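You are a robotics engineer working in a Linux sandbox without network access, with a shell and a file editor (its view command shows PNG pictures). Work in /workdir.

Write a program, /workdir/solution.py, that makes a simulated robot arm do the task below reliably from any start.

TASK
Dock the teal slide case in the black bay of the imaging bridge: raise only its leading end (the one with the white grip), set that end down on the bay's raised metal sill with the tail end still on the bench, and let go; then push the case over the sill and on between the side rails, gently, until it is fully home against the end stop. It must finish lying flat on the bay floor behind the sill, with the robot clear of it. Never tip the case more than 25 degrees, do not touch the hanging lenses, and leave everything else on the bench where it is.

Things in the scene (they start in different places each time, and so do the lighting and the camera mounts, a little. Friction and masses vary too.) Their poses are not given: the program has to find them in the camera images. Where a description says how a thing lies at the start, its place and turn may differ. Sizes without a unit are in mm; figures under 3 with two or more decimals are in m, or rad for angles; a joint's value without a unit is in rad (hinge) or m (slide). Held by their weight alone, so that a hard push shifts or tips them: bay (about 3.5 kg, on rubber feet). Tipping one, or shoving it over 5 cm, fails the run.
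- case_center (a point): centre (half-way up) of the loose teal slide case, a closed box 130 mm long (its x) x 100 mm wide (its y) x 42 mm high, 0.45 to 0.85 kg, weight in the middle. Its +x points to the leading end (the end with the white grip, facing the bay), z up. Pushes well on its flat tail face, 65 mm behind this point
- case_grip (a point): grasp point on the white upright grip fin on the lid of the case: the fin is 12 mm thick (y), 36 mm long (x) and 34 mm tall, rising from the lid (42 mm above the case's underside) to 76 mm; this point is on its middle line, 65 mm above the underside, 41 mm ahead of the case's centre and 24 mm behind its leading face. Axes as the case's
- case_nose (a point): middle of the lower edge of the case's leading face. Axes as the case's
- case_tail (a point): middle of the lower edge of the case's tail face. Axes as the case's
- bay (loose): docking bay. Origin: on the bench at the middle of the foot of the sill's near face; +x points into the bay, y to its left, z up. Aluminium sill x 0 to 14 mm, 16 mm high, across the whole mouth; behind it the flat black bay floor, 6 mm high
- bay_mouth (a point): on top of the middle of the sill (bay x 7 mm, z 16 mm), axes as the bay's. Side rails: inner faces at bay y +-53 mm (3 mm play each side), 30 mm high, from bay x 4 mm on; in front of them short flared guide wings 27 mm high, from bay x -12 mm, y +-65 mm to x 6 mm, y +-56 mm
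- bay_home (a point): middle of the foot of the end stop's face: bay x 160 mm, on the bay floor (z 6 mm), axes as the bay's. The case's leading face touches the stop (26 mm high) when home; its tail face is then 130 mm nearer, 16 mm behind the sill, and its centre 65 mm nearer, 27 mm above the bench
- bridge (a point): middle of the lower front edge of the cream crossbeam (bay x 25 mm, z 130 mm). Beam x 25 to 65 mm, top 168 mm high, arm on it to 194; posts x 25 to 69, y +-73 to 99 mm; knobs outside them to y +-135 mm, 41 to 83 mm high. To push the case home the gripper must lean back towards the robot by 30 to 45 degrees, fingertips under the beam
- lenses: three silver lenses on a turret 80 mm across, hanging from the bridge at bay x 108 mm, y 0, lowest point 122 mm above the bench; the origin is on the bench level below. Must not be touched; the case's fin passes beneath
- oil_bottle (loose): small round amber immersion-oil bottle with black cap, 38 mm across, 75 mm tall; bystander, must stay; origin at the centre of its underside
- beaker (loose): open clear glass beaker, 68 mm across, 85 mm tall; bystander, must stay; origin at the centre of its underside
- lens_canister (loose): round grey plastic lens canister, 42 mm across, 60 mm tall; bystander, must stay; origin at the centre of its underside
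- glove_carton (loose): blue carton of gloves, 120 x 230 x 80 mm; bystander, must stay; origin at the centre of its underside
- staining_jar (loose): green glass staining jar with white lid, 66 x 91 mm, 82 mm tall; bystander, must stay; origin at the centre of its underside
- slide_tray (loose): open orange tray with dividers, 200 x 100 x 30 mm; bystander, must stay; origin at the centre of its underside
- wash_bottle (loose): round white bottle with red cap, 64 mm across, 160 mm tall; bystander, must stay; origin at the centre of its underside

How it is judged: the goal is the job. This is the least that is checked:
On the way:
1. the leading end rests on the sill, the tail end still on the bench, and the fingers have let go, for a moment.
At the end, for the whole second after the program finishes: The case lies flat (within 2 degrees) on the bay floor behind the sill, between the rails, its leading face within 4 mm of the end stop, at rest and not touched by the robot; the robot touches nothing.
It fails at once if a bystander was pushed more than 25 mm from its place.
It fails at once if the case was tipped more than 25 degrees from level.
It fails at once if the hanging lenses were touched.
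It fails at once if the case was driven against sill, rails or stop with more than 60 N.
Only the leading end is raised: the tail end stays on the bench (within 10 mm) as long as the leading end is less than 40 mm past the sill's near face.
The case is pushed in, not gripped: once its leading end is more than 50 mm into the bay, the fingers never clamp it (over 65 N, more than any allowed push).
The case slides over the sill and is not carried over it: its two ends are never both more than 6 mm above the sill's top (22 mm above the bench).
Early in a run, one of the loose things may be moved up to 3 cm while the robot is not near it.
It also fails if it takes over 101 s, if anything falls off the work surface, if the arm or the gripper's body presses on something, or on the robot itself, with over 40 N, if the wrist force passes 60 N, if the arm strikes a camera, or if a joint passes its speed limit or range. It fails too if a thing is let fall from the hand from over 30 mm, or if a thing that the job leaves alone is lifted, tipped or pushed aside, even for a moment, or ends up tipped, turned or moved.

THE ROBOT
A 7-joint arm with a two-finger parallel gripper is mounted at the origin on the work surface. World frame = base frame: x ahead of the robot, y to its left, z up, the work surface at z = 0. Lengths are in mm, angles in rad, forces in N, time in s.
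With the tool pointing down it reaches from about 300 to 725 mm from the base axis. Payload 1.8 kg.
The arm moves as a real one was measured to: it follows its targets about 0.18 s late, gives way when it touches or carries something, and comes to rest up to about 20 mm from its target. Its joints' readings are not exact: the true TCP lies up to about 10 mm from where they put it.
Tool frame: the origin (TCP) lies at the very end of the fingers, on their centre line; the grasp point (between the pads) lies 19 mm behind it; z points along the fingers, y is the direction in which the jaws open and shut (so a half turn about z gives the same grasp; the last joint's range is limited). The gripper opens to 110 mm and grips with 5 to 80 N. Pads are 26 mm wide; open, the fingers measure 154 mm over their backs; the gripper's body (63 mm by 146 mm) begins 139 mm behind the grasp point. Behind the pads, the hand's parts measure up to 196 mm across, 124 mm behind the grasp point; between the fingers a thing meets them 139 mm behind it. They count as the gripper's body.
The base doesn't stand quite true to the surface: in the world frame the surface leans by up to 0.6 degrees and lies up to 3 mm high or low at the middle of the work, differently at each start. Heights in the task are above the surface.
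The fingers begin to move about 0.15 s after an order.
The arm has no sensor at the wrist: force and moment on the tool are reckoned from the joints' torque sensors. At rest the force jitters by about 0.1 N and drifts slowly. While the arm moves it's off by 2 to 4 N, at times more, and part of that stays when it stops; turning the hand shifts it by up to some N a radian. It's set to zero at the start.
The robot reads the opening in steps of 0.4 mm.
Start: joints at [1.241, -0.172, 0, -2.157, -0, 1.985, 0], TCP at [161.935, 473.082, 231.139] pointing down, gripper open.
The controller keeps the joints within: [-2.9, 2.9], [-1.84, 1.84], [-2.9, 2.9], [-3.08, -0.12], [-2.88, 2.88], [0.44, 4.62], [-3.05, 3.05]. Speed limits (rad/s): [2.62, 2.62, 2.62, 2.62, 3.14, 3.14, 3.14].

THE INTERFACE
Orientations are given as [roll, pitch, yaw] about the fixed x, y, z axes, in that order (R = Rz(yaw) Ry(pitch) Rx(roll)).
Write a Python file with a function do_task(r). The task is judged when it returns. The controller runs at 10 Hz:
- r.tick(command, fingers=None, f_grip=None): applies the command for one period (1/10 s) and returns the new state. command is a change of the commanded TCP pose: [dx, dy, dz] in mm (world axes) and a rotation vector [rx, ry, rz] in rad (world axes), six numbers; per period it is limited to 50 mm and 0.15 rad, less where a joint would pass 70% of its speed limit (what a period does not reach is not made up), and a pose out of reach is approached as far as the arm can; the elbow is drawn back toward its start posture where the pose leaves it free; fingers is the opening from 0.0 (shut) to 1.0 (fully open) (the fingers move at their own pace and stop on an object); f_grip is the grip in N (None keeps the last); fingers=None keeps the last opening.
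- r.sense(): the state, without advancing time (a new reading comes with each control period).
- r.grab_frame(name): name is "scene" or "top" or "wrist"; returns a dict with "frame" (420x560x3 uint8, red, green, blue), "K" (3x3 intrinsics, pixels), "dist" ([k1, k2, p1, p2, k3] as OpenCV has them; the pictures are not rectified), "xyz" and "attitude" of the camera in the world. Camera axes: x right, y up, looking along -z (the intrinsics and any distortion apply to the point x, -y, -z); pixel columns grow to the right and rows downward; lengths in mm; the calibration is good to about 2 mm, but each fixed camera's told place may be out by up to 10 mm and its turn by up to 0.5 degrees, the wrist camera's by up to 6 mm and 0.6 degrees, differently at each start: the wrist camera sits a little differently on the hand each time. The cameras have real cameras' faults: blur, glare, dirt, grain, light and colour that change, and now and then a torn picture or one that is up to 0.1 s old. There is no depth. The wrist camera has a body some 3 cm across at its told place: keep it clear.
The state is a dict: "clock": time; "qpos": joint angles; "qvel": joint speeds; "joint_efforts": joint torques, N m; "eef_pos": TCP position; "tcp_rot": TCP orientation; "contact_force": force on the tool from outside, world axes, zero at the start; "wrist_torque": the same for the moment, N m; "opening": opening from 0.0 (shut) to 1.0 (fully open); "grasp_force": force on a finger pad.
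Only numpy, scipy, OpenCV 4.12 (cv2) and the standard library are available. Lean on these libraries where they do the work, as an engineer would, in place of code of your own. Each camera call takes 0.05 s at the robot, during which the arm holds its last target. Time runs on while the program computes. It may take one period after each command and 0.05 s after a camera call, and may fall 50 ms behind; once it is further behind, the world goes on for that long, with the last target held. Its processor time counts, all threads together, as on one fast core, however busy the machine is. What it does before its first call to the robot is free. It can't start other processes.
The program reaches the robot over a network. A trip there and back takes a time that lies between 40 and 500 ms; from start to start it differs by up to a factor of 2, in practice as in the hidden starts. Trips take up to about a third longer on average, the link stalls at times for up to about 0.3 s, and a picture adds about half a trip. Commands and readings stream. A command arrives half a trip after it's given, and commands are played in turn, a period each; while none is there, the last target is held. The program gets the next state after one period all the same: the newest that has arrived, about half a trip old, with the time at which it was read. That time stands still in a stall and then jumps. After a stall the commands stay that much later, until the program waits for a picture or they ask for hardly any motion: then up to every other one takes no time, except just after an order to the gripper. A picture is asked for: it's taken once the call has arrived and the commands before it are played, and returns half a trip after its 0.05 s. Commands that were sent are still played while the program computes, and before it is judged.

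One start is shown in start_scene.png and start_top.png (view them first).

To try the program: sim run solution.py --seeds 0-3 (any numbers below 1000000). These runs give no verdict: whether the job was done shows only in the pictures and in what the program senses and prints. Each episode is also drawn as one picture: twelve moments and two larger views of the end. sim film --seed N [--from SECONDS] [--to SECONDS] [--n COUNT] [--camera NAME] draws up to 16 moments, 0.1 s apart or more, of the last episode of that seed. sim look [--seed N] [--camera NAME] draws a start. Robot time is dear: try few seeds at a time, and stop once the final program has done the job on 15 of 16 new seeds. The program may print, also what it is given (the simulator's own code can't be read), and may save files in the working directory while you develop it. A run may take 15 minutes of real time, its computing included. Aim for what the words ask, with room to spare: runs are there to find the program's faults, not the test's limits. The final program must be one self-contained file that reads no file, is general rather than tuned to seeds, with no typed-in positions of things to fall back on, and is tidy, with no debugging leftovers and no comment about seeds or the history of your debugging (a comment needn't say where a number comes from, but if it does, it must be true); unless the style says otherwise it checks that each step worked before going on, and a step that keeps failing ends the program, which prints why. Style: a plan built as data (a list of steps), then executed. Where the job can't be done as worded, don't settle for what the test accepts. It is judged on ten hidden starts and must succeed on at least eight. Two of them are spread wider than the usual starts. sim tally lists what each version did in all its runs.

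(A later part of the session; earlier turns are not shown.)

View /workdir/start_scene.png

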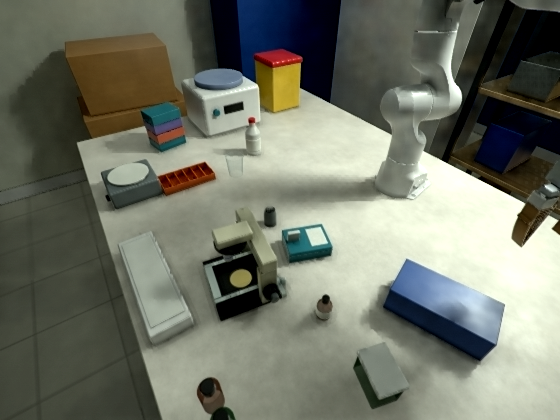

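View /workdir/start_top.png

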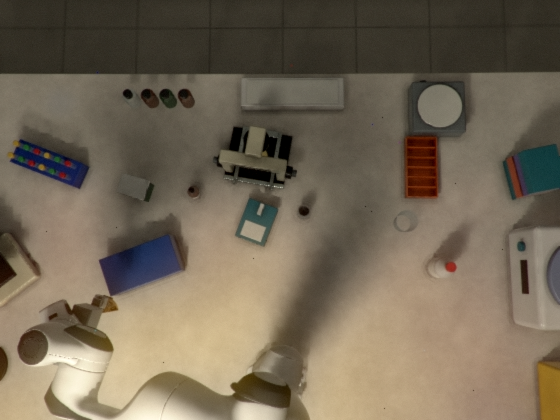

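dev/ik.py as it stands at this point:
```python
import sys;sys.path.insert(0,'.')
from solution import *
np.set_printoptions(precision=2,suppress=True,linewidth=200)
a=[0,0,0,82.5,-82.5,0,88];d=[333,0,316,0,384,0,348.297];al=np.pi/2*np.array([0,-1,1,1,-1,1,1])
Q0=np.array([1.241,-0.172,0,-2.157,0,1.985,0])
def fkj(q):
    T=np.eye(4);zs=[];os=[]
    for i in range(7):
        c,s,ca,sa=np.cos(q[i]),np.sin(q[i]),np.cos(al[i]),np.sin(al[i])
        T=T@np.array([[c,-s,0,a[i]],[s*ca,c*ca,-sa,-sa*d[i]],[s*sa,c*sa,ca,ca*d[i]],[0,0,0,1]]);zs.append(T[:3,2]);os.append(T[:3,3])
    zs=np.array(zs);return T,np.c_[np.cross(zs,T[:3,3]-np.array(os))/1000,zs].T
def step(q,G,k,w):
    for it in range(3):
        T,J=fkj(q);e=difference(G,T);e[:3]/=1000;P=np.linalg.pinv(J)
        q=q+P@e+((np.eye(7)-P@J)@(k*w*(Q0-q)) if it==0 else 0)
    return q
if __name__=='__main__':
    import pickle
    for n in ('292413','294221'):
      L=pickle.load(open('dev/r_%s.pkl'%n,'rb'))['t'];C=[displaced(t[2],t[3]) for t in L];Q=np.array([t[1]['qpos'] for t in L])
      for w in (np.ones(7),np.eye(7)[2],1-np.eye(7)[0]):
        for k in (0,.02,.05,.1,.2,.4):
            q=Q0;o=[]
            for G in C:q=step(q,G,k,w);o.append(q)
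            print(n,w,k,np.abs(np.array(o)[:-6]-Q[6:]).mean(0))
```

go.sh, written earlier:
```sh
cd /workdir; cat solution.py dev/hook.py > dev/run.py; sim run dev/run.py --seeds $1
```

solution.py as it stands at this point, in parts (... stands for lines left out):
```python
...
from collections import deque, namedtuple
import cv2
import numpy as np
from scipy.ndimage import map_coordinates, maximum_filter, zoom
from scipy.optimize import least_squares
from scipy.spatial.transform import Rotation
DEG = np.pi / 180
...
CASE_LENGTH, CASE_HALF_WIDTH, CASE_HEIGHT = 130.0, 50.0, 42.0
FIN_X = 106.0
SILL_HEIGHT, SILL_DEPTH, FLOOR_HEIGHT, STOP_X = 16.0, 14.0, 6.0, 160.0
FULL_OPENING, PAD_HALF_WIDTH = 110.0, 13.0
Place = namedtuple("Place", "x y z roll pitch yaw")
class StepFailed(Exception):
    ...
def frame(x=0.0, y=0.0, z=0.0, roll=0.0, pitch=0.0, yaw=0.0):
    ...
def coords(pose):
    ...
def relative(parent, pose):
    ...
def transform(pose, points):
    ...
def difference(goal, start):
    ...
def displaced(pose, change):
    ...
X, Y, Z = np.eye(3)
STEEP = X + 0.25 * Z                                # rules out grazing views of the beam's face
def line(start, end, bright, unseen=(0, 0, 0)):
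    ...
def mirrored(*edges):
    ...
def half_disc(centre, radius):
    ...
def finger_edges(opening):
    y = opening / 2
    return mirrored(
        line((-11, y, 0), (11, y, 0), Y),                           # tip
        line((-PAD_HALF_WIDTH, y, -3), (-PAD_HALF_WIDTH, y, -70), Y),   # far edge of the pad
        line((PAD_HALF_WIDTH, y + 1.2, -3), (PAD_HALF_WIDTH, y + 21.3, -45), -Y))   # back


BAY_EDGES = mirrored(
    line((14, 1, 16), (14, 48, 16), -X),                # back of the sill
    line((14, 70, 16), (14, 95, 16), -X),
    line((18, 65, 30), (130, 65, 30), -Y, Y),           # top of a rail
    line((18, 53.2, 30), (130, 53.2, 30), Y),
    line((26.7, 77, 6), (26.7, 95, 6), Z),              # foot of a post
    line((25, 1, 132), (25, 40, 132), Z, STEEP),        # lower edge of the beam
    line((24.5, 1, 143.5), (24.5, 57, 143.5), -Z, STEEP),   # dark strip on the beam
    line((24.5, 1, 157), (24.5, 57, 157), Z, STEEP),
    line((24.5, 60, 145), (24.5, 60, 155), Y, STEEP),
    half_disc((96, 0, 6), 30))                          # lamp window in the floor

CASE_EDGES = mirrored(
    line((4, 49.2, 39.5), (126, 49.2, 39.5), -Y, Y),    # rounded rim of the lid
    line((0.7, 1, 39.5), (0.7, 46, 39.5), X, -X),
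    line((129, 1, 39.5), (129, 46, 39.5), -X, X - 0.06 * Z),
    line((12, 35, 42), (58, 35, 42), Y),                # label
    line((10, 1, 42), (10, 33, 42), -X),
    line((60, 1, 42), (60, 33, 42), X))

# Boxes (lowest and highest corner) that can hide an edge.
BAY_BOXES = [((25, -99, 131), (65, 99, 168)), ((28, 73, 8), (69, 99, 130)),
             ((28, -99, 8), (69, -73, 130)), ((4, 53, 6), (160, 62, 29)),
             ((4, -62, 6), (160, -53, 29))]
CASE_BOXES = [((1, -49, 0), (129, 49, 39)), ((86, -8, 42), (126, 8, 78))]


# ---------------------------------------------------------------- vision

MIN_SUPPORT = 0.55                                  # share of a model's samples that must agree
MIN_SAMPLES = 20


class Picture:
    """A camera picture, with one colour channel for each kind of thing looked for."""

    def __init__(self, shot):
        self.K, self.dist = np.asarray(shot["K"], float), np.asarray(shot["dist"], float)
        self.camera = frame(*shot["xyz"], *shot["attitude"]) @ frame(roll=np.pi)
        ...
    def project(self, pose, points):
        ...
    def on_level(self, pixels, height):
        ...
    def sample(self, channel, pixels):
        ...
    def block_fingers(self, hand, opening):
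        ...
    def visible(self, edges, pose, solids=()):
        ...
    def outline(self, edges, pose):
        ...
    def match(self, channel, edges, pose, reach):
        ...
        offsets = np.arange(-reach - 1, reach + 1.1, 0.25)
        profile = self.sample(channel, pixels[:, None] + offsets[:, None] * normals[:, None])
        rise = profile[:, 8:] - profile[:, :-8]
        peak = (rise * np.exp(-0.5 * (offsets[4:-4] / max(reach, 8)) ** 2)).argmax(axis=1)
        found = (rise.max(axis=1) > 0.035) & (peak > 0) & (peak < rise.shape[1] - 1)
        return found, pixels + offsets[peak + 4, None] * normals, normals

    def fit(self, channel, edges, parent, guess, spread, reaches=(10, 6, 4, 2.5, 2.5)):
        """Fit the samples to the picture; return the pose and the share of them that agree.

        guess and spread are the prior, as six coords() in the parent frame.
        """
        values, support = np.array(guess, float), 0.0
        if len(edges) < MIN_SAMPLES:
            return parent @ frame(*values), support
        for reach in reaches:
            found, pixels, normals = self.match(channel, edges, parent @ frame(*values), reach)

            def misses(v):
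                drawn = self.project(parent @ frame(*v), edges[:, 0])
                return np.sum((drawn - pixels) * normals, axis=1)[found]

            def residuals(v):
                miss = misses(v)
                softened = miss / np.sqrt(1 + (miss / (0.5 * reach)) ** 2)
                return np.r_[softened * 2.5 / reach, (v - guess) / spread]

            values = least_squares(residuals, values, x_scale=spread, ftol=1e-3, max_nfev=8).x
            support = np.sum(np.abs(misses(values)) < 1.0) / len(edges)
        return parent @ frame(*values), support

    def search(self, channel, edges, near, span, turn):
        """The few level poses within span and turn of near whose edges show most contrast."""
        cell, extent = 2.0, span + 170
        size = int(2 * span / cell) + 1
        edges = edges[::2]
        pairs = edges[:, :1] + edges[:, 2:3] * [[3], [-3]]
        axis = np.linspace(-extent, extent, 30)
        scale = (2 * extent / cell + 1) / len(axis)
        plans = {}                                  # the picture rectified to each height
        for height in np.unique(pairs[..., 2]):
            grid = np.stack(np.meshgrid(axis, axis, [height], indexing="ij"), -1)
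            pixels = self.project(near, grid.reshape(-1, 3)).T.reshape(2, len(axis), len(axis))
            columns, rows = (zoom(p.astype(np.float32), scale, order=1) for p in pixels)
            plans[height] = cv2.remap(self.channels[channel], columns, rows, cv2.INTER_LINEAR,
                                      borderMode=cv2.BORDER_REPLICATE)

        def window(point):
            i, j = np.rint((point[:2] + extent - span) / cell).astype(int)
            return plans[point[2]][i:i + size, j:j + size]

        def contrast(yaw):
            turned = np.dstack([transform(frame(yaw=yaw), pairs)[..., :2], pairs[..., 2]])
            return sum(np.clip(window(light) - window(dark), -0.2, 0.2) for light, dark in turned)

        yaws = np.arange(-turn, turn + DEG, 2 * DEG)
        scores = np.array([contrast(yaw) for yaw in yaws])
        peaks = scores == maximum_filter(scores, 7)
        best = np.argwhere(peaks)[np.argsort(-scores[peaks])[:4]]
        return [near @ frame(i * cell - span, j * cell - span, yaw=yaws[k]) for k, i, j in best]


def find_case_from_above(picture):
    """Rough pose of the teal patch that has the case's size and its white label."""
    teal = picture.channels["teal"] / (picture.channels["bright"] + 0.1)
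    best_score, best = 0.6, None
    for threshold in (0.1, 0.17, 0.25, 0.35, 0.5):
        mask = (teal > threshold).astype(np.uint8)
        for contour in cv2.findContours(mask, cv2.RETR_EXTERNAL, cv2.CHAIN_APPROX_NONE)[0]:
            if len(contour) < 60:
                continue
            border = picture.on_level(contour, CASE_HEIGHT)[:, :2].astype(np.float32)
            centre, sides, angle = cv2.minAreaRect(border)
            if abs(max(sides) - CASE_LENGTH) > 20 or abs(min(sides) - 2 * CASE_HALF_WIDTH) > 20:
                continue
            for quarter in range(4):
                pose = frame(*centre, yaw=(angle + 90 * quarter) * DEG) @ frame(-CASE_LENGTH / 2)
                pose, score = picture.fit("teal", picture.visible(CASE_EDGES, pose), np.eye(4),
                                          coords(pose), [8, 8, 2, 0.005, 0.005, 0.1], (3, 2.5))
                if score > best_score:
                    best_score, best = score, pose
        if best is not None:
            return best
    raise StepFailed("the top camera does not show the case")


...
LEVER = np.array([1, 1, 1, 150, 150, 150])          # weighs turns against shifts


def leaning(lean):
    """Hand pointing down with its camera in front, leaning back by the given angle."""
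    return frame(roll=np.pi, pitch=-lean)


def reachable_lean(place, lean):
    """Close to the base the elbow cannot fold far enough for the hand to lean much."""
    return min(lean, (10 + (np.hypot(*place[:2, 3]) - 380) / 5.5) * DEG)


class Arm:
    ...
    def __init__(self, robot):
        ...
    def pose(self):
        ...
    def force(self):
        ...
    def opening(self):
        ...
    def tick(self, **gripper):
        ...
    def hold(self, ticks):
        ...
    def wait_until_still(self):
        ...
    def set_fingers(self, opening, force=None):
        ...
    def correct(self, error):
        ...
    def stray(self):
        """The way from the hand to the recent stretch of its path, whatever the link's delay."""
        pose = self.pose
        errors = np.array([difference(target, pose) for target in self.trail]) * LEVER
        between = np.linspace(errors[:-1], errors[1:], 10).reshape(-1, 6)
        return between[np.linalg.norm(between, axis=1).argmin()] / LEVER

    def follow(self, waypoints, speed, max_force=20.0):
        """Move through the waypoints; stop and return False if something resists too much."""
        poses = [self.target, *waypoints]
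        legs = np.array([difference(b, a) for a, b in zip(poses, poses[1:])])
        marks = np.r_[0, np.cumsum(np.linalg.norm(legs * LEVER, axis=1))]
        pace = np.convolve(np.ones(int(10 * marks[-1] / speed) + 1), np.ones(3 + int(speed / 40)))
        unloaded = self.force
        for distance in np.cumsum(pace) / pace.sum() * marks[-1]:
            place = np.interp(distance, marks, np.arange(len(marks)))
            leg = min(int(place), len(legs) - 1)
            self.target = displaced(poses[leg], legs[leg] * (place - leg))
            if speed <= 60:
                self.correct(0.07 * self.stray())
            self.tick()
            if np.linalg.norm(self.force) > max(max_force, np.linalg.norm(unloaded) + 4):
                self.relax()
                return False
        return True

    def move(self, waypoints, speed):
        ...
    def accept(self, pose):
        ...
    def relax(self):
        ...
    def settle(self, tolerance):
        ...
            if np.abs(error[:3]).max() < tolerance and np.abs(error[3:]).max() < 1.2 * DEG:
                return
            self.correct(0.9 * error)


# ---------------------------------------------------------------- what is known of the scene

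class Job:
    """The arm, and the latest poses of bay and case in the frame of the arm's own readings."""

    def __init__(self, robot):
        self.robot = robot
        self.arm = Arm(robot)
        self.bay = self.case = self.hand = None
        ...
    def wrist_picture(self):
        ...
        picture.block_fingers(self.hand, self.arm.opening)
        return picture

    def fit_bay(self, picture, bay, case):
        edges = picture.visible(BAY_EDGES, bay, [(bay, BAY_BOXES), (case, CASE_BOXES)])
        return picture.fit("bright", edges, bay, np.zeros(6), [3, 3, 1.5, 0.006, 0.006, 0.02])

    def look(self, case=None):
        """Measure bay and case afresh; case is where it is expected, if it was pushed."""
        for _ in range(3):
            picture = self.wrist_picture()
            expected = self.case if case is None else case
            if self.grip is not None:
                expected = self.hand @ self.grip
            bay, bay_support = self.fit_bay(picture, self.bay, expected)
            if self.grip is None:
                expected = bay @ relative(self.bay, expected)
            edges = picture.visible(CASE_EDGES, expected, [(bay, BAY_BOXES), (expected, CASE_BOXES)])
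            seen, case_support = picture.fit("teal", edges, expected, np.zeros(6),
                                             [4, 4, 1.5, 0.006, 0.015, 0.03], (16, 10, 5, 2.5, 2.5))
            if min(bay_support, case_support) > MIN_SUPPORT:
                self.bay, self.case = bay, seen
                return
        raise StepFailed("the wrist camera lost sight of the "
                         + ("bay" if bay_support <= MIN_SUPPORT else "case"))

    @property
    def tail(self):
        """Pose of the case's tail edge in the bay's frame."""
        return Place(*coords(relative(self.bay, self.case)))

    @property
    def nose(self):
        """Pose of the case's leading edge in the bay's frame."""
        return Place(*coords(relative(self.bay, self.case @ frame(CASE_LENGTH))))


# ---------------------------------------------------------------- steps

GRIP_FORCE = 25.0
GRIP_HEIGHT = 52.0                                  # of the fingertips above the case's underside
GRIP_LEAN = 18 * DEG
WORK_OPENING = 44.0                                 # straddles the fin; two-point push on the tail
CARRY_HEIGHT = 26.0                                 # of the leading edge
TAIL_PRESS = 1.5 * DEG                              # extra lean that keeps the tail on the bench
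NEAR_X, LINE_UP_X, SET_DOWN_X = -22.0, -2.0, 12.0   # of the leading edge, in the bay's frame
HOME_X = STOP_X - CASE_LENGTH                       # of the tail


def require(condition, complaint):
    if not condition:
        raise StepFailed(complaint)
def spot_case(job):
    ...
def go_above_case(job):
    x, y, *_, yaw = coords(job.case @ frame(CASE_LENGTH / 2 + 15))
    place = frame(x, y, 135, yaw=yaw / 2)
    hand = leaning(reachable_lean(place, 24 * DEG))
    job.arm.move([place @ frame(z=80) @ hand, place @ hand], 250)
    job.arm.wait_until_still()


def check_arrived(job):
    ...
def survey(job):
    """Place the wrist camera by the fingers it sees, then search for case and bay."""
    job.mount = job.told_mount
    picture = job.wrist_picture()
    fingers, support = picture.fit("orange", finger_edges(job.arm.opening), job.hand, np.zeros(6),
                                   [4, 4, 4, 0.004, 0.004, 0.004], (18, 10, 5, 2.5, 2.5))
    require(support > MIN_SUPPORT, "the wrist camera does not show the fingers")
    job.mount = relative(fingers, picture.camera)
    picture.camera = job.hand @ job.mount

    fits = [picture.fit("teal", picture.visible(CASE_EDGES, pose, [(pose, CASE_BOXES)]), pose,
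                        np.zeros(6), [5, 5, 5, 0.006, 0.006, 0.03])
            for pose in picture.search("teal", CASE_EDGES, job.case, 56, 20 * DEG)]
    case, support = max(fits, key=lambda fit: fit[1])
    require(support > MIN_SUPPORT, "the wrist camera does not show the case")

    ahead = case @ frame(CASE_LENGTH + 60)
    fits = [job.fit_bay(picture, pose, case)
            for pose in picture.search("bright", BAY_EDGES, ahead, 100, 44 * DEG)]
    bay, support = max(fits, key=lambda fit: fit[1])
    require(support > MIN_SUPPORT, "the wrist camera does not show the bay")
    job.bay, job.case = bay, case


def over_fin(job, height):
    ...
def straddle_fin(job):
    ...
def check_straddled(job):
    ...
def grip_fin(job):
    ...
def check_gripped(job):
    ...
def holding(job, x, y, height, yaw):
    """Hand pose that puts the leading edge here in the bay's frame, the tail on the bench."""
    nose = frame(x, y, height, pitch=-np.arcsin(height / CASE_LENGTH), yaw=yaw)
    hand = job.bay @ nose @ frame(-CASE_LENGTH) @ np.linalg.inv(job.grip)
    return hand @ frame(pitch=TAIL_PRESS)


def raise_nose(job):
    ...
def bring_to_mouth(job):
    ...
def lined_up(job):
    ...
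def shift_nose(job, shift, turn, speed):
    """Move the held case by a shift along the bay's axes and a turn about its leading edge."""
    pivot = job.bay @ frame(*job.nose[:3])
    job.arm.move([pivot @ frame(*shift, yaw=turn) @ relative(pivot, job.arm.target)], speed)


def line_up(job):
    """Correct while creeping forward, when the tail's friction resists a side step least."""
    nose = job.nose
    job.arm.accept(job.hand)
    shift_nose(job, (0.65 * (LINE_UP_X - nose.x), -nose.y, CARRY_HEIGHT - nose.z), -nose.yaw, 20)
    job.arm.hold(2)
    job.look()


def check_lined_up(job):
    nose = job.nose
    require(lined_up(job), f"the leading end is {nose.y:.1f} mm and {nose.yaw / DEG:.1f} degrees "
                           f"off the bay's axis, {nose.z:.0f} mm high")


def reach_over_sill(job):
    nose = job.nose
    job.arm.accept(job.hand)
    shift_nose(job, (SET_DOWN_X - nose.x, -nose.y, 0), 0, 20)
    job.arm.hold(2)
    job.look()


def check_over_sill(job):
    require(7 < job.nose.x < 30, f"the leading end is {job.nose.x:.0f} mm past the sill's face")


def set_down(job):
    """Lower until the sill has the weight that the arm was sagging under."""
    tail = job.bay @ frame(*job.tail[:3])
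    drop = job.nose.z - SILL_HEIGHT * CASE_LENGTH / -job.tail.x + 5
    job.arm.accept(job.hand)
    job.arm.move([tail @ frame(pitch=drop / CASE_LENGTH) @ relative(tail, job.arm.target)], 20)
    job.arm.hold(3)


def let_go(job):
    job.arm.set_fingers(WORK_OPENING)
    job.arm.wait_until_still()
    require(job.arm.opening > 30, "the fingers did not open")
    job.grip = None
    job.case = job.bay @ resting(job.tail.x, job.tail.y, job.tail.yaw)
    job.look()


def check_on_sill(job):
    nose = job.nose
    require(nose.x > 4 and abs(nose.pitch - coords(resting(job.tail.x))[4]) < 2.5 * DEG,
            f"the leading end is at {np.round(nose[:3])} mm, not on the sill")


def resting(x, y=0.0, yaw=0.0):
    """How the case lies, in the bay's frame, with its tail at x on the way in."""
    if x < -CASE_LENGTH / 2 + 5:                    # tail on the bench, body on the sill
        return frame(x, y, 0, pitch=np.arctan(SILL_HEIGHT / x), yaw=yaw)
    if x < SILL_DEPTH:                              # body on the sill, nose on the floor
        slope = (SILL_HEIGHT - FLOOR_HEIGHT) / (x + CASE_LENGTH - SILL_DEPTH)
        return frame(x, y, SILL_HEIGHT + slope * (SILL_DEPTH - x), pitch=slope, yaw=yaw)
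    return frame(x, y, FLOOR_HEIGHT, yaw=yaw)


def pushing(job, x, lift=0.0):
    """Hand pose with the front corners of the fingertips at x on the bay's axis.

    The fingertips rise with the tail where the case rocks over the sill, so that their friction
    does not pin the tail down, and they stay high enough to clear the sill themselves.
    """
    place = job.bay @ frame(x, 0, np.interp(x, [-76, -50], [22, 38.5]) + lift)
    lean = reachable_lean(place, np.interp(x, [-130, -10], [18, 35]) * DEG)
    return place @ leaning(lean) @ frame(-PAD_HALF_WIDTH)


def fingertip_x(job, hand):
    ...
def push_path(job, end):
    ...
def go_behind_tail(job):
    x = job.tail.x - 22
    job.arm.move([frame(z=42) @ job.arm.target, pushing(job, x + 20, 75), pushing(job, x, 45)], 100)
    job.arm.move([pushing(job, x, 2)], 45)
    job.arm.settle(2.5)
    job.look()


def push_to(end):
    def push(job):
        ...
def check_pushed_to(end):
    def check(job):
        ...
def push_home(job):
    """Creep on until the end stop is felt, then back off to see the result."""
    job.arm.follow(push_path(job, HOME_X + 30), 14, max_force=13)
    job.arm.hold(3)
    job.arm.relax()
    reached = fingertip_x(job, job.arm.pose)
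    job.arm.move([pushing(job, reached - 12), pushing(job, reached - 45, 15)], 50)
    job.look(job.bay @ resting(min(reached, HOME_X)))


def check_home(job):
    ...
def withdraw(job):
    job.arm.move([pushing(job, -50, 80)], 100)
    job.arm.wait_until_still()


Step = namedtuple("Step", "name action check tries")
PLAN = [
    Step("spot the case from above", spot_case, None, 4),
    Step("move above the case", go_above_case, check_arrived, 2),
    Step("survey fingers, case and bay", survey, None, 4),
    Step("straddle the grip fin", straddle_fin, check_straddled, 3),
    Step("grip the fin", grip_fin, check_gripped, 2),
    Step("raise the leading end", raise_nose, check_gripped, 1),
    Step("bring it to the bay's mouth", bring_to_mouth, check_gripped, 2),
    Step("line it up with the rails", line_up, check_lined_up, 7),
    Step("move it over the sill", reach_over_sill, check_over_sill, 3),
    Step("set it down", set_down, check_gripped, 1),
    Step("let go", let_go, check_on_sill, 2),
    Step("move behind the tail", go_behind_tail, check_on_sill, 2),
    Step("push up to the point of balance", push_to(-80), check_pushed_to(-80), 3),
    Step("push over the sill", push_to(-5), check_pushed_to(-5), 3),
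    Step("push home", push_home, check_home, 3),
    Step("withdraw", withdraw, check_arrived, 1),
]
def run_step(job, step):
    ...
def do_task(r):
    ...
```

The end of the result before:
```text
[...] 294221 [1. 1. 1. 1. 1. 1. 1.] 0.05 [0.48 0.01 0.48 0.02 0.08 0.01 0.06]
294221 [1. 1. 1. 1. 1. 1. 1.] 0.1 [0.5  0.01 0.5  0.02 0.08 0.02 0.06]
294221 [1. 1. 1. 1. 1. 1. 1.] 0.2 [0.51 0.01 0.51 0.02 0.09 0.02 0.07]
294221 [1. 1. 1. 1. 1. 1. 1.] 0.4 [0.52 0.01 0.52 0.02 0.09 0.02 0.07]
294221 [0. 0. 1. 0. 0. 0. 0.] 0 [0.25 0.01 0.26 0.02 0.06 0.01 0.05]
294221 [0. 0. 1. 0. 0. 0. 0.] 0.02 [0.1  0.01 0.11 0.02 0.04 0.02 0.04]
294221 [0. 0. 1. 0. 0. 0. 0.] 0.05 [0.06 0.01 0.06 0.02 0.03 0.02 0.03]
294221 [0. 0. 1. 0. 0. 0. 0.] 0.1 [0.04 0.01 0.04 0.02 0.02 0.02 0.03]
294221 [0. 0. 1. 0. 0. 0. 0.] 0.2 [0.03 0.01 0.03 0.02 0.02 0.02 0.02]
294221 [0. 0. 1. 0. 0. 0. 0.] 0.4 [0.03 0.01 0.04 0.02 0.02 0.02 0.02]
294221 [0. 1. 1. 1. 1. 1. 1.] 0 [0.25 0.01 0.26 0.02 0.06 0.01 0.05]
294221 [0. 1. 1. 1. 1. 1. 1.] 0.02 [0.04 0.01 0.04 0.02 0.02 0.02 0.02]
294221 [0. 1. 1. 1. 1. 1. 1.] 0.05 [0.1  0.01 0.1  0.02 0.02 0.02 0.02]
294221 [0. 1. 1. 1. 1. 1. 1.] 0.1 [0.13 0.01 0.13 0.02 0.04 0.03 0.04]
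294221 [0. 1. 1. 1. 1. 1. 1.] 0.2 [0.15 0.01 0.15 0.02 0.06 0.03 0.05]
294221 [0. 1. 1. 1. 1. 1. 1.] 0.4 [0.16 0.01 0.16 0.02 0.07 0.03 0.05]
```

```bash
cd /workdir; export OMP_NUM_THREADS=1; cat > dev/ik2.py <<'E'
import sys;sys.path.insert(0,'dev')
from ik import *
import itertools
from multiprocessing import Pool
def run(path,k,w):
    q=Q0;T=fkj(q)[0];o=[]
    for G,sp in path:
        e=difference(G,T);n=int(np.linalg.norm(e*LEVER)/sp*10)+1
        for i in range(n):q=step(q,displaced(T,e*(i+1)/n),k,w);o.append(q)
        T=G
    return np.array(o)
def plan(B,gl,xs,ls,f):
    def H(x,z,le,f=f):
        pl=B@frame(x,0,z);le=reachable_lean(pl,le*DEG)
        dl=coords(B)[5]-np.arctan2(pl[1,3],pl[0,3])
        return pl@frame(roll=-f*np.arctan(np.tan(le)*np.tan(dl)))@leaning(le)@frame(-13)
    P=[(H(-90,135,22),250),(H(-60,56,gl,0),40),(H(-70,78,gl+12,0),30),(H(-5,78,gl+12,0),15),(H(0,74,gl+8,0),10),(H(0,115,gl+8,0),100),(H(-120,100,ls[0]),100),(H(-138,24,ls[0]),40)]
    P+=[(H(x,np.interp(x,[-76,-50],[22,38.5]),np.interp(x,xs,ls)),20) for x in range(-134,35,4)]
    return P+[(H(5,44,ls[-1]),30)]
def ev(c):
    R=[]
    for (k,w) in ((.02,1-np.eye(7)[0]),(.15,np.eye(7)[2])):
        r=[]
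        for rr,az,dl in itertools.product((550,585,620),(-.15,.2),(-16,-7,-2,3,8,16)):
            B=frame(rr*np.cos(az),rr*np.sin(az),yaw=az+dl*DEG);o=run(plan(B,*c),k,w)[30:]
            r.append([np.abs(np.diff(o,axis=0)).max()*10,np.abs(o[:,4]).max(),np.abs(o[:,2]).max()])
        R+=[np.median(r,0),np.percentile(r,90,0),np.max(r,0)]
    return c,R
cs=[(gl,xs,ls,f) for gl in(10,) for xs,ls in (([-130,-10],[18,35]),([-35,5],[15,32]),([-10,22],[15,32]),([-10,22],[12,32]),([-140,-100],[25,35])) for f in (0,1)]+[(g,[-10,22],[15,32],0) for g in (6,14)]
for c,R in Pool(4).map(ev,cs):print(c,*R)
E
python3 dev/ik2.py
```

```text
(10, [-130, -10], [18, 35], 0) [0.48 0.68 0.85] [1.   2.15 2.28] [1.6  2.23 2.31] [0.45 2.14 0.32] [0.71 2.55 0.54] [1.12 2.7  1.74]
(10, [-130, -10], [18, 35], 1) [0.33 0.4  0.44] [0.49 0.56 0.61] [0.56 0.61 0.71] [0.32 0.31 0.25] [0.48 0.54 0.33] [0.5  0.55 0.38]
(10, [-35, 5], [15, 32], 0) [0.49 1.32 0.57] [1.61 2.15 0.97] [1.82 2.35 1.21] [0.49 1.72 0.33] [1.29 2.29 0.63] [2.67 2.46 0.81]
(10, [-35, 5], [15, 32], 1) [0.36 0.41 0.45] [0.88 0.58 0.64] [1.31 0.62 0.75] [0.34 0.31 0.25] [0.71 0.54 0.41] [0.91 0.55 0.44]
(10, [-10, 22], [15, 32], 0) [0.56 0.69 0.57] [1.02 1.96 0.89] [1.62 2.18 0.92] [0.64 1.03 0.36] [1.03 1.95 0.87] [1.22 2.15 1.02]
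(10, [-10, 22], [15, 32], 1) [0.31 0.4  0.44] [0.49 0.56 0.61] [0.56 0.61 0.71] [0.31 0.31 0.24] [0.48 0.54 0.33] [0.5  0.55 0.38]
(10, [-10, 22], [12, 32], 0) [0.57 0.62 0.65] [1.48 1.97 0.88] [3.18 2.2  0.91] [0.76 0.91 0.43] [1.18 1.96 0.83] [1.57 2.17 0.97]
(10, [-10, 22], [12, 32], 1) [0.31 0.4  0.44] [0.49 0.56 0.61] [0.56 0.61 0.71] [0.31 0.31 0.24] [0.48 0.54 0.33] [0.5  0.55 0.38]
(10, [-140, -100], [25, 35], 0) [0.59 0.49 2.06] [1.08 0.99 2.37] [2.   2.11 2.42] [0.56 1.13 0.5 ] [1.3  2.34 1.72] [1.59 2.58 1.74]
(10, [-140, -100], [25, 35], 1) [0.43 0.4  0.44] [0.49 0.56 0.61] [0.56 0.61 0.71] [0.42 0.31 0.24] [0.48 0.54 0.33] [0.5  0.55 0.38]
(6, [-10, 22], [15, 32], 0) [0.54 0.68 0.57] [1.03 1.96 0.89] [1.7  2.18 0.92] [0.64 1.03 0.36] [1.03 1.95 0.87] [1.22 2.15 1.02]
(14, [-10, 22], [15, 32], 0) [0.72 0.8  0.59] [1.05 1.95 0.97] [4.58 2.17 1.9 ] [0.71 1.03 0.36] [1.03 1.95 0.87] [1.22 2.15 1.02]
```

```bash
cd /workdir; cat > dev/ed.py <<'E'
s=open('/workdir/solution.py').read()
def rep(a,b,n=1):
    global s
    assert s.count(a)>=1 and (n==0 or s.count(a)==n),(a,s.count(a))
    s=s.replace(a,b)
def between(a,b,t):
    global s
    i=s.index(a);j=s.index(b,i);s=s[:i]+t+s[j:]
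def save(): open('/workdir/solution.py','w').write(s)
E
cd dev; python3 - <<'E'
from ed import *
between("BAY_EDGES = ","# Boxes",'''BAY_EDGES = mirrored(
    line((14, 1, 16), (14, 48, 16), -X),                    # back of the sill
    line((14, 70, 16), (14, 95, 16), -X),
    line((18, 64.7, 30), (130, 64.7, 30), -Y, Y),           # top of a rail
    line((18, 53, 30), (130, 53, 30), Y),
    line((26.8, 77, 6), (26.8, 95, 6), Z),                  # foot of a post
    line((25, 1, 132.5), (25, 40, 132.5), Z, STEEP),        # rounded lower edge of the beam
    line((24.1, 1, 142.1), (24.1, 57, 142.1), -Z, STEEP),   # dark strip on the beam
    line((24.1, 1, 155), (24.1, 57, 155), Z, STEEP),
    line((24.1, 60, 144), (24.1, 60, 153), Y, STEEP),
    half_disc((96.4, 0, 6), 30))                            # yellow disc on the floor

CASE_EDGES = mirrored(
    line((4, 49.3, 39.3), (126, 49.3, 39.3), -Y, Y),        # rounded rim of the lid
    line((0.9, 1, 39.3), (0.9, 46, 39.3), X, -X),
    line((129.1, 1, 39.3), (129.1, 46, 39.3), -X, X - 0.16 * Z),
    line((12, 35.1, 42), (58, 35.1, 42), Y),                # label
    line((10.1, 1, 42), (10.1, 33, 42), -X),
    line((60.3, 1, 42), (60.3, 33, 42), X))

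''')
between("def reachable_lean","class Arm",'''def leaning_to_base(place, lean):
    """Hand at a place and facing along its x, but leaning straight towards the arm's base.

    Leaning any other way takes the wrist close to a singularity, where it swings right round.
    Near the base the elbow cannot fold far enough for a large lean.
    """
    x, y, *_, yaw = coords(place)
    lean = min(lean, (10 + (np.hypot(x, y) - 380) / 5.5) * DEG)
    fingers = (frame(yaw=np.arctan2(y, x)) @ leaning(lean))[:3, 2]
    turn, _ = Rotation.align_vectors([fingers, frame(yaw=yaw)[:3, 0]], [Z, X], [np.inf, 1])
    return frame(*place[:3, 3], *turn.as_euler("xyz"))


''')
rep('''    hand = leaning(reachable_lean(place, 24 * DEG))
    job.arm.move([place @ frame(z=80) @ hand, place @ hand], 250)''','''    hand = leaning_to_base(place, 24 * DEG)
    job.arm.move([frame(z=80) @ hand, hand], 250)''')
rep('''[22, 38.5]) + lift)
    lean = reachable_lean(place, np.interp(x, [-130, -10], [18, 35]) * DEG)
    return place @ leaning(lean) @ frame(-PAD_HALF_WIDTH)''','''[24, 39]) + lift)
    lean = np.interp(x, [-130, -45, 10], [15, 19, 33]) * DEG
    return leaning_to_base(place, lean) @ frame(-PAD_HALF_WIDTH)''')
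rep("GRIP_LEAN = 18","GRIP_LEAN = 12");rep("TAIL_PRESS = 1.5","TAIL_PRESS = 1.0")
rep("WORK_OPENING = 44.0                                 # straddles the fin; two-point push on the tail","WORK_OPENING, PUSH_OPENING = 44.0, 22.0")
rep("max_force=20.0","max_force=16.0")
rep("unloaded = self.force","force_before = self.force")
rep("np.linalg.norm(self.force) > max(max_force, np.linalg.norm(unloaded) + 4)","np.linalg.norm(self.force - force_before) > max_force")
between("    def look(","    @property\n    def tail",'''    def look(self, case=None):
        """Measure bay and case afresh; case is where it should be now, if it was moved."""
        for _ in range(3):
            picture = self.wrist_picture()
            expected = self.case if case is None else case
            if self.grip is not None:
                expected = self.hand @ self.grip
            bay, bay_support = self.fit_bay(picture, self.bay, expected)
            if self.grip is None:
                expected, lift = bay @ relative(self.bay, expected), 1.5
            else:
                nose = Place(*coords(relative(bay, expected @ frame(CASE_LENGTH))))
                expected, lift = bay @ propped(nose.x, nose.y, nose.z, nose.yaw), 0.2
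            solids = [(bay, BAY_BOXES), (expected, CASE_BOXES)]
            seen, case_support = picture.fit(
                "teal", picture.visible(CASE_EDGES, expected, solids), expected,
                [4, 4, lift, 0.006, 0.015, 0.03], WIDE_REACH)
            if min(bay_support, case_support) > MIN_SUPPORT:
                self.bay, self.case = bay, seen
                if self.grip is not None:
                    self.grip = relative(self.hand, seen)
                return
        raise StepFailed("the wrist camera lost sight of the "
                         + ("bay" if bay_support <= MIN_SUPPORT else "case"))

''')
between("    def fit(self","    def search(",'''    def fit(self, channel, edges, guess, spread, reaches=(10, 6, 4, 2.5, 2.5)):
        """Fit the samples to the picture; return the pose and the share of them that agree.

        spread says how far the pose is likely to lie from the guess, in the guess's own axes.
        """
        change, support = np.zeros(6), 0.0
        if len(edges) < MIN_SAMPLES:
            return guess, support
        for reach in reaches:
            found, pixels, normals = self.match(channel, edges, guess @ frame(*change), reach)

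            def misses(values):
                drawn = self.project(guess @ frame(*values), edges[:, 0])
                return np.sum((drawn - pixels) * normals, axis=1)[found]

            def residuals(values):
                miss = misses(values) / reach
                return np.r_[2.5 * miss / np.sqrt(1 + 4 * miss ** 2), values / spread]

            change = least_squares(residuals, change, x_scale=spread, ftol=1e-3, max_nfev=8).x
            support = np.sum(np.abs(misses(change)) < 1.2) / len(edges)
        return guess @ frame(*change), support

''')
rep("MIN_SAMPLES = 20\n","MIN_SAMPLES = 20\nWIDE_REACH = (18, 10, 5, 2.5, 2.5)                  # pixels searched in each round of a fit\n")
rep('''np.eye(4),
                                          coords(pose), [8''','''pose,
                                          [8''')
rep("edges, bay, np.zeros(6), ","edges, bay, ");rep("job.hand, np.zeros(6),","job.hand,");rep("0.004], (18, 10, 5, 2.5, 2.5))","0.004], WIDE_REACH)");rep("np.zeros(6), [5, 5, 5","[5, 5, 5")
import ed
i=ed.s.index("def resting(");j=ed.s.index("def pushing(");rest=ed.s[i:j];rep(rest,"")
rep("class Job:",'''def propped(x, y, height, yaw):
    """How the case lies, in the bay's frame, with its leading edge here and its tail down."""
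    nose = frame(x, y, height, pitch=-np.arcsin(height / CASE_LENGTH), yaw=yaw)
    return nose @ frame(-CASE_LENGTH)


'''+rest+"class Job:")
rep('''    nose = frame(x, y, height, pitch=-np.arcsin(height / CASE_LENGTH), yaw=yaw)
    hand = job.bay @ nose @ frame(-CASE_LENGTH) @ np.linalg.inv(job.grip)
    return hand @ frame(pitch=TAIL_PRESS)''','''    return job.bay @ propped(x, y, height, yaw) @ np.linalg.inv(job.grip) @ frame(pitch=TAIL_PRESS)''')
between("def reach_over_sill","def check_on_sill",'''def reach_over_sill(job):
    if not lined_up(job):                           # caught on a rail's end: back off first
        job.arm.relax()
        bring_to_mouth(job)
        for _ in range(2):
            line_up(job)
    nose = job.nose
    shift_nose(job, (SET_DOWN_X - nose.x, -nose.y, 0), 0, 10)


def check_over_sill(job):
    require(8 < job.nose.x < 30, f"the leading end is {job.nose.x:.0f} mm past the sill's face")


def set_down(job):
    """Lower about the tail edge, no longer making up for the case's weight and drag."""
    tail = job.bay @ frame(*job.tail[:3])
    drop = job.nose.z - SILL_HEIGHT * CASE_LENGTH / -job.tail.x + 2
    job.arm.accept(job.hand)
    job.arm.correct(-0.6 * job.arm.offset)
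    job.arm.move([tail @ frame(pitch=drop / CASE_LENGTH) @ relative(tail, job.arm.target)], 15)
    job.arm.wait_until_still()
    job.case = job.arm.pose @ job.grip


def let_go(job):
    job.arm.set_fingers(WORK_OPENING)
    job.arm.wait_until_still()
    require(job.arm.opening > 30, "the fingers did not open")
    job.grip = None
    job.look(job.bay @ resting(job.tail.x, job.tail.y, job.tail.yaw))


''')
rep('''    job.arm.move([pivot @ frame(*shift, yaw=turn) @ relative(pivot, job.arm.target)], speed)
''','''    job.arm.accept(job.hand)
    job.arm.move([pivot @ frame(*shift, yaw=turn) @ relative(pivot, job.hand)], speed)
    job.arm.hold(2)
    job.look()
''')
rep('''    job.arm.accept(job.hand)
    shift_nose(job, (0.65 * (LINE_UP_X - nose.x), -nose.y, CARRY_HEIGHT - nose.z), -nose.yaw, 20)
    job.arm.hold(2)
    job.look()
''','''    shift_nose(job, (0.65 * (LINE_UP_X - nose.x), -nose.y, CARRY_HEIGHT - nose.z), -nose.yaw, 20)
''')
rep("-22.0, -2.0, 12.0","-22.0, -1.0, 15.0")
rep("    job.arm.move([pushing(job, x, 2)], 45)\n    job.arm.settle(2.5)","    job.arm.set_fingers(PUSH_OPENING)\n    job.arm.move([pushing(job, x, 4)], 45)\n    job.arm.settle(4.0)")
between("    job.arm.follow(push_path(job, HOME_X","    job.look(job.bay @ resting(min",'''    job.arm.follow(push_path(job, HOME_X + 18), 14, max_force=8)
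    job.arm.hold(5)
    reached = fingertip_x(job, job.arm.pose)
    job.arm.move([pushing(job, reached - 8, 3), pushing(job, reached - 50, 20)], 50)
''')
rep("[pushing(job, -50, 80)], 100","[pushing(job, -50, 60)], 60")
rep("    job.arm.move([pushing(job, reached - 8, 3), pushing(job, reached - 50, 20)], 50)\n","    job.arm.move([pushing(job, reached - 8, 3), pushing(job, reached - 45, 18)], 50)\n")
save()
E
sh go.sh 2-5
```

```text
seed 2: ran (68.57 s, 1.21 s of it while the program computed)
  peaks (forces smoothed over 0.04 s; joint_speed as a share of its limit): {'wrist_N': 11.94, 'joint_speed': 0.17}
  printed:
    0.0 spot the case from above F [0. 0. 0.] op 110.0 q4 -2.16
    5.5 move above the case F [-2.3 -0.9  0.9] op 110.0 q4 -2.80
    6.6 survey fingers, case and bay F [-1.8 -1.5  0.2] op 110.0 q4 -2.80 (0.95, 110) (1.0, 250) (0.43, 258) (0.47, 250) (0.4, 233) (1.0, 286) (0.45, 262) (0.23, 226) (0.5, 286)
          bay [581.6  34.9   5.7   0.7  -0.5  -9.6] tail [-174.2   34.8   -0.3   -0.5   -0.2  -16.8] nose [-49.8  -2.9   0.1] tip [-57.    5.2 101.9] (1.0, 228) (1.0, 258)
          bay [581.   35.6   5.1   0.7  -0.6  -9.5] tail [-174.5   34.9   -0.1   -0.4    0.3  -16.8] nose [-50.   -2.6  -0.7] tip [-56.    0.3  56.2] (1.0, 242) (1.0, 136)
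    15.3 straddle the grip fin F [-1.3 -0.9 -0.2] op 44.2 q4 -2.54
          bay [581.   35.5   5.1   0.7  -0.5  -9.5] tail [-174.1   34.6   -0.2   -0.4   -0.4  -16.5] nose [-49.4  -2.3   0.7] tip [-56.7  -0.1  54.8] (1.0, 242) (1.0, 76)
    17.7 grip the fin F [-1.8 -1.   1. ] op 10.2 q4 -2.54
    19.3 raise the leading end F [-0.3 -0.7  0.5] op 10.2 q4 -2.62
          bay [580.9  37.9   4.9   1.2  -0.4  -9.3] tail [-150.6   -1.1   -0.1    0.1  -11.7   -0.4] nose [-23.3  -2.1  26.3] tip [-41.2  -1.9  77.9] (1.0, 284) (1.0, 77)
    25.7 bring it to the bay's mouth F [-3.1 -1.5 -2.9] op 10.2 q4 -2.71
          bay [580.8  38.2   4.7   1.3  -0.4  -9.3] tail [-135.2    0.5    0.1   -0.   -11.6    0.1] nose [-7.9  0.8 26.2] tip [-25.8   0.9  77.8] (1.0, 262) (1.0, 77)
    line it up with the rails, try 1 of 7: the leading end is 0.8 mm and 0.1 degrees off the bay's axis, 26 mm high
          bay [580.7  38.3   4.8   1.3  -0.4  -9.3] tail [-131.2    1.5    0.    -0.   -11.4    0.1] nose [-3.8  1.9 25.8] tip [-21.5   1.9  77.6] (0.95, 292) (1.0, 76)
    line it up with the rails, try 2 of 7: the leading end is 1.9 mm and 0.1 degrees off the bay's axis, 26 mm high
          bay [580.8  38.3   4.8   1.3  -0.4  -9.4] tail [-128.4   -0.6    0.2   -0.   -11.7   -0.1] nose [-1.  -0.9 26.4] tip [-19.   -0.8  78.1] (1.0, 256) (1.0, 75)
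    31.6 line it up with the rails F [-2.1 -0.7 -3.4] op 10.2 q4 -2.65
          bay [580.9  38.5   4.8   1.2  -0.3  -9.4] tail [-111.3   -1.6    0.    -0.1  -11.7    0.4] nose [16.  -0.7 26.4] tip [-1.9 -0.8 78.1] (1.0, 222) (1.0, 76)
    34.8 move it over the sill F [-2.2 -2.  -3.7] op 10.2 q4 -2.60
    36.9 set it down F [-4.2 -1.7  0.8] op 10.2 q4 -2.55
          bay [581.1  37.6   4.7   1.3  -0.3  -9.3] tail [-111.7   -1.     0.3   -0.1   -8.5    0.3] nose [16.9 -0.3 19.6] tip [ 4.6  1.4 73.8] (0.96, 78) (1.0, 108)
    39.0 let go F [-1.4 -1.8  0.7] op 44.2 q4 -2.55
          bay [580.7  37.7   4.6   1.3  -0.3  -9.2] tail [-112.3   -3.8    0.5   -0.    -9.2    0.2] nose [16.  -3.5 21.2] tip [-133.1    0.9   29. ] (0.85, 20) (1.0, 213)
    45.9 move behind the tail F [-1.5 -0.5  0.7] op 22.1 q4 -2.87
          bay [580.7  35.    4.    1.2  -0.4  -9.3] tail [-90.1  -2.    0.9   0.  -11.3  -0.3] nose [37.4 -2.6 26.3] tip [-92.4   3.5  22.3] (0.98, 61) (1.0, 224)
    50.6 push up to the point of balance F [-3.8  0.4 -0.7] op 22.1 q4 -2.77
          bay [580.6  37.8   4.9   1.1  -0.3  -9.5] tail [-1.7 -2.6 18.1  0.1  4.7  0.2] nose [127.8  -2.1   7.6] tip [ 2.1 -2.8 36. ] (0.75, 228) (1.0, 108)
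    56.9 push over the sill F [-2.8 -0.7 -0.4] op 22.1 q4 -2.69
          bay [581.   38.    4.8   1.1  -0.3  -9.5] tail [30.  -1.   7.5  0.1 -0.1  0.1] nose [160.   -0.8   7.6] tip [ 7.2  0.2 59.5] (1.0, 220) (1.0, 58)
    64.6 push home F [-0.9 -1.4 -0.5] op 22.1 q4 -2.67
    66.8 withdraw F [-1.4 -0.6 -1.3] op 22.1 q4 -2.67
    The case is docked, -0.0 mm from the stop as the camera sees it.
    log 294221
seed 3: ran (49.13 s, 1.06 s of it while the program computed)
  peaks (forces smoothed over 0.04 s; joint_speed as a share of its limit): {'wrist_N': 4.18, 'joint_speed': 0.2}
  printed:
    0.0 spot the case from above F [0. 0. 0.] op 110.0 q4 -2.16
    5.9 move above the case F [ 0.7 -1.  -1.5] op 110.0 q4 -2.86
    6.8 survey fingers, case and bay F [ 0.3 -0.6 -0. ] op 110.0 q4 -2.86 (1.0, 110) (1.0, 251) (0.46, 251) (0.45, 251) (0.35, 251) (1.0, 318) (0.51, 292) (0.26, 250) (0.37, 318)
          bay [584.9 -56.8   4.    0.2  -1.    0.4] tail [-189.2    9.5   -0.    -0.5    0.1  -12.8] nose [-62.4 -19.2  -0.2] tip [-67.4 -16.2 102.8] (0.99, 250) (1.0, 258)
          bay [584.3 -56.7   3.5   0.1  -1.    0.4] tail [-189.     9.4    0.    -0.2   -0.1  -12.6] nose [-62.1 -19.    0.1] tip [-71.  -17.5  55.9] (1.0, 224) (1.0, 139)
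    13.1 straddle the grip fin F [-0.3 -1.4 -1.5] op 44.2 q4 -2.60
          bay [584.3 -56.7   3.5   0.1  -0.9   0.5] tail [-188.7    9.7   -0.2   -0.2   -0.4  -12.9] nose [-62.  -19.2   0.7] tip [-69.1 -17.7  56.2] (0.89, 266) (1.0, 77)
    15.3 grip the fin F [-0.7 -1.1 -1. ] op 10.2 q4 -2.61
    16.8 raise the leading end F [ 0.7 -1.5 -1.7] op 10.2 q4 -2.75
          bay [584.3 -55.1   3.9   0.5  -0.9   0.5] tail [-151.2   -1.2   -0.2   -0.   -11.2   -0.1] nose [-23.7  -1.5  25. ] tip [-40.8  -1.5  78.2] (1.0, 284) (1.0, 77)
    21.7 bring it to the bay's mouth F [-0.7 -1.8 -3.7] op 10.2 q4 -2.72
          bay [584.5 -54.7   3.7   0.6  -0.9   0.6] tail [-135.2   -0.3    0.    -0.   -11.2    0. ] nose [-7.6 -0.2 25.2] tip [-24.9  -0.3  79.3] (1.0, 266) (0.97, 76)
    line it up with the rails, try 1 of 7: the leading end is -0.2 mm and 0.0 degrees off the bay's axis, 25 mm high
          bay [584.7 -54.5   3.6   0.6  -1.    0.5] tail [-130.1   -1.5    0.2   -0.1  -11.4    0.5] nose [-2.7 -0.4 25.9] tip [-20.3  -0.6  80. ] (1.0, 256) (0.79, 77)
    25.5 line it up with the rails F [-1.1 -0.7 -4.2] op 10.2 q4 -2.67
          bay [584.4 -54.2   3.5   0.6  -0.9   0.5] tail [-110.1   -1.6    0.4    0.1  -11.5    0.4] nose [17.3 -0.8 26.2] tip [-2.3 -0.9 80.1] (0.97, 190) (0.7, 76)
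    28.7 move it over the sill F [-1.6 -2.9 -3.9] op 10.2 q4 -2.61
    30.7 set it down F [-1.  -1.9 -0.4] op 10.2 q4 -2.55
          bay [584.4 -54.4   3.1   0.6  -0.7   0.4] tail [-110.3   -0.6    5.7   -0.1   -9.2    0.8] nose [18.   1.2 26.5] tip [ 3.5 -0.6 76. ] (1.0, 78) (0.88, 141)
    32.6 let go F [-0.3 -1.6 -1.1] op 44.2 q4 -2.54
          bay [584.4 -54.4   3.1   0.6  -0.7   0.4] tail [-110.3   -0.6    5.7   -0.1   -9.2    0.8] nose [18.   1.2 26.5] tip [-131.9   -0.9   29. ] (0.0, 10) (1.0, 206) (0.0, 10) (1.0, 206) (0.0, 10) (1.0, 206)
    move behind the tail, try 1 of 2: the wrist camera lost sight of the bay
          bay [584.4 -54.4   3.1   0.6  -0.7   0.4] tail [-110.3   -0.6    5.7   -0.1   -9.2    0.8] nose [18.   1.2 26.5] tip [-133.1   -0.8   28.5] (0.0, 10) (1.0, 205) (0.0, 10) (1.0, 205) (0.0, 10) (1.0, 205)
    move behind the tail, try 2 of 2: the wrist camera lost sight of the bay
    47.6 move behind the tail F [-0.5 -1.2 -1.3] op 22.1 q4 -2.87
    Stopped: could not move behind the tail.
    log 292413
seed 4: ran (42.94 s, 0.94 s of it while the program computed)
  peaks (forces smoothed over 0.04 s; joint_speed as a share of its limit): {'wrist_N': 4.47, 'joint_speed': 0.18}
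  printed:
    0.0 spot the case from above F [0. 0. 0.] op 110.0 q4 -2.16
    5.6 move above the case F [ 1.2  4.  -0.3] op 110.0 q4 -2.80
    6.8 survey fingers, case and bay F [1.2 2.7 0. ] op 110.0 q4 -2.80 (0.92, 110) (1.0, 250) (0.47, 250) (0.45, 250) (0.35, 251) (0.96, 346) (0.47, 328) (0.65, 302) (0.45, 346)
          bay [608.3   0.6   6.3   0.1  -0.2  -9.9] tail [-175.8    4.5    0.    -0.3    0.   -12.2] nose [-48.8 -22.9  -0.1] tip [-55.1 -20.7 103.5] (1.0, 238) (1.0, 258)
          bay [607.6   1.    5.8   0.   -0.2  -9.9] tail [-174.2    4.1   -3.    -0.2   -2.   -12.1] nose [-47.1 -23.1   1.5] tip [-55.8 -21.4  56.7] (0.99, 253) (0.82, 140)
    14.4 straddle the grip fin F [1.8 5.1 0.7] op 44.2 q4 -2.48
          bay [607.6   1.6   5.8   0.1  -0.2  -9.8] tail [-174.4    4.    -3.3   -0.2   -1.9  -11.5] nose [-47.1 -21.8   1.1] tip [-50.2 -21.5  56.5] (1.0, 256) (0.82, 66)
    16.8 grip the fin F [0.7 3.4 1.7] op 10.2 q4 -2.50
    18.4 raise the leading end F [ 2.7  3.  -1.7] op 10.2 q4 -2.57
          bay [607.6   4.3   5.7   0.6  -0.   -9.6] tail [-149.6   -0.3   -0.1    0.1  -11.3   -1. ] nose [-22.1  -2.4  25.4] tip [-34.8  -2.6  79.7] (1.0, 284) (0.82, 68)
    24.0 bring it to the bay's mouth F [ 0.5  4.  -4.7] op 10.2 q4 -2.61
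          bay [607.8   4.3   5.6   0.6  -0.1  -9.6] tail [-134.8   -1.9    0.     0.   -11.7    0.4] nose [-7.5 -1.  26.4] tip [-20.5  -1.2  80.4] (0.92, 298) (0.82, 68)
    line it up with the rails, try 1 of 7: the leading end is -1.0 mm and 0.4 degrees off the bay's axis, 26 mm high
          bay [608.    4.4   5.5   0.6  -0.2  -9.6] tail [-130.    -1.1   -0.     0.   -11.7    0.4] nose [-2.7 -0.3 26.2] tip [-15.6  -0.5  80.5] (1.0, 260) (0.81, 69)
    28.0 line it up with the rails F [ 0.6  4.2 -3.1] op 10.2 q4 -2.56
          bay [607.5   4.6   5.7   0.7  -0.   -9.5] tail [-110.5    0.9   -0.     0.   -11.8    0.1] nose [16.8  1.  26.5] tip [ 3.7  0.8 80.3] (0.99, 194) (0.78, 69)
    31.2 move it over the sill F [ 0.2  5.3 -6.4] op 10.2 q4 -2.51
    33.2 set it down F [-2.3  3.6 -0.7] op 10.2 q4 -2.45
          bay [607.5   4.6   5.7   0.7  -0.   -9.5] tail [-110.8   -0.5    1.     0.1   -8.4   -0.1] nose [17.8 -0.8 19.9] tip [11.5  1.8 76.8] (0.91, 78) (0.53, 133) (0.91, 78) (0.53, 133) (0.91, 78) (0.53, 133)
    let go, try 1 of 2: the wrist camera lost sight of the case
          bay [607.5   4.6   5.7   0.7  -0.   -9.5] tail [-110.8   -0.5    1.     0.1   -8.4   -0.1] nose [17.8 -0.8 19.9] tip [11.5  1.8 76.8] (0.91, 78) (0.53, 133) (0.91, 78) (0.53, 133) (0.91, 78) (0.53, 133)
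    let go, try 2 of 2: the wrist camera lost sight of the case
    41.4 let go F [ 0.7  3.5 -1.4] op 44.2 q4 -2.44
    Stopped: could not let go.
    log 294578
seed 5: ran (48.44 s, 1.03 s of it while the program computed)
  peaks (forces smoothed over 0.04 s; joint_speed as a share of its limit): {'wrist_N': 4.65, 'joint_speed': 0.18}
  printed:
    0.0 spot the case from above F [0. 0. 0.] op 110.0 q4 -2.16
    4.8 move above the case F [ 2.1 -2.1  1.8] op 110.0 q4 -2.82
    5.7 survey fingers, case and bay F [ 2.4 -2.4  0.9] op 110.0 q4 -2.82 (1.0, 110) (1.0, 250) (0.45, 250) (0.47, 250) (0.36, 234) (1.0, 295) (0.66, 302) (0.41, 272) (0.35, 267)
          bay [594.7 132.5   7.7   0.9  -0.5  -5.8] tail [-189.    11.    -0.9   -0.6   -0.2  -17.2] nose [-64.8 -27.5  -0.5] tip [-72.9 -19.7 102.4] (1.0, 260) (1.0, 258)
          bay [593.9 133.    7.2   0.8  -0.4  -5.7] tail [-188.4   10.8   -1.2   -0.5   -0.7  -17.1] nose [-64.2 -27.4   0.3] tip [-70.6 -23.2  57. ] (0.93, 261) (0.77, 143)
    12.8 straddle the grip fin F [ 1.  -1.4  0.7] op 44.2 q4 -2.50
          bay [593.9 133.3   7.1   1.   -0.5  -5.7] tail [-188.3   10.8   -1.2   -0.6   -0.4  -16.2] nose [-63.5 -25.5  -0.2] tip [-69.4 -23.7  56.5] (0.99, 238) (0.91, 74)
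    15.0 grip the fin F [ 1.8 -1.4  1. ] op 10.2 q4 -2.50
    16.6 raise the leading end F [ 4.1 -1.3 -0.7] op 10.2 q4 -2.60
          bay [592.5 136.7   6.6   1.6  -0.2  -5.5] tail [-149.5   -2.1   -0.2    0.1  -11.6   -1. ] nose [-22.2  -4.4  26. ] tip [-38.9  -4.1  79.5] (1.0, 296) (0.89, 75)
    21.6 bring it to the bay's mouth F [ 0.7 -1.8 -3.3] op 10.2 q4 -2.59
          bay [592.4 136.9   6.5   1.6  -0.2  -5.5] tail [-136.3    0.2   -0.     0.   -11.7   -0.1] nose [-9.   0.  26.2] tip [-25.7   0.1  79.5] (1.0, 278) (0.92, 73)
    line it up with the rails, try 1 of 7: the leading end is 0.0 mm and -0.1 degrees off the bay's axis, 26 mm high
          bay [592.7 136.9   6.4   1.6  -0.2  -5.5] tail [-130.6   -0.8   -0.     0.   -11.7   -0.2] nose [-3.3 -1.1 26.4] tip [-20.1  -1.   79.5] (1.0, 268) (0.92, 73)
    25.3 line it up with the rails F [-0.  -1.3 -4.7] op 10.2 q4 -2.54
          bay [592.7 137.2   6.4   1.6  -0.2  -5.5] tail [-111.6    0.1   -0.1   -0.   -11.6    0.1] nose [15.7  0.4 26.1] tip [-0.9  0.4 79.4] (0.96, 204) (0.92, 74)
    28.5 move it over the sill F [-0.5 -1.6 -3.8] op 10.2 q4 -2.49
    30.6 set it down F [-1.1 -1.7  1.2] op 9.8 q4 -2.45
          bay [593.1 136.4   6.3   1.6  -0.2  -5.6] tail [-111.3    0.1    0.2   -0.    -8.8    0.2] nose [17.2  0.6 20.1] tip [ 6.2  3.4 76.3] (0.93, 138) (0.57, 141)
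    32.3 let go F [ 0.2 -1.8  0.9] op 44.2 q4 -2.44
          bay [593.1 136.4   6.3   1.6  -0.2  -5.6] tail [-111.3    0.1    0.2   -0.    -8.8    0.2] nose [17.2  0.6 20.1] tip [-133.1    0.4   28.9] (0.0, 1) (1.0, 206) (0.0, 1) (1.0, 206) (0.0, 0) (1.0, 206)
    move behind the tail, try 1 of 2: the wrist camera lost sight of the bay
          bay [593.1 136.4   6.3   1.6  -0.2  -5.6] tail [-111.3    0.1    0.2   -0.    -8.8    0.2] nose [17.2  0.6 20.1] tip [-133.6   -0.6   28.5] (0.0, 0) (1.0, 206) (0.0, 0) (1.0, 206) (0.0, 0) (1.0, 206)
    move behind the tail, try 2 of 2: the wrist camera lost sight of the bay
    47.0 move behind the tail F [ 2.  -2.4  0.5] op 22.1 q4 -2.77
    Stopped: could not move behind the tail.
    log 294737
seed 2 drawn, picture: /workdir/pics/film_12_2.png
seed 3 drawn, picture: /workdir/pics/film_12_3.png
seed 4 drawn, picture: /workdir/pics/film_12_4.png
seed 5 drawn, picture: /workdir/pics/film_12_5.png
4 run
```

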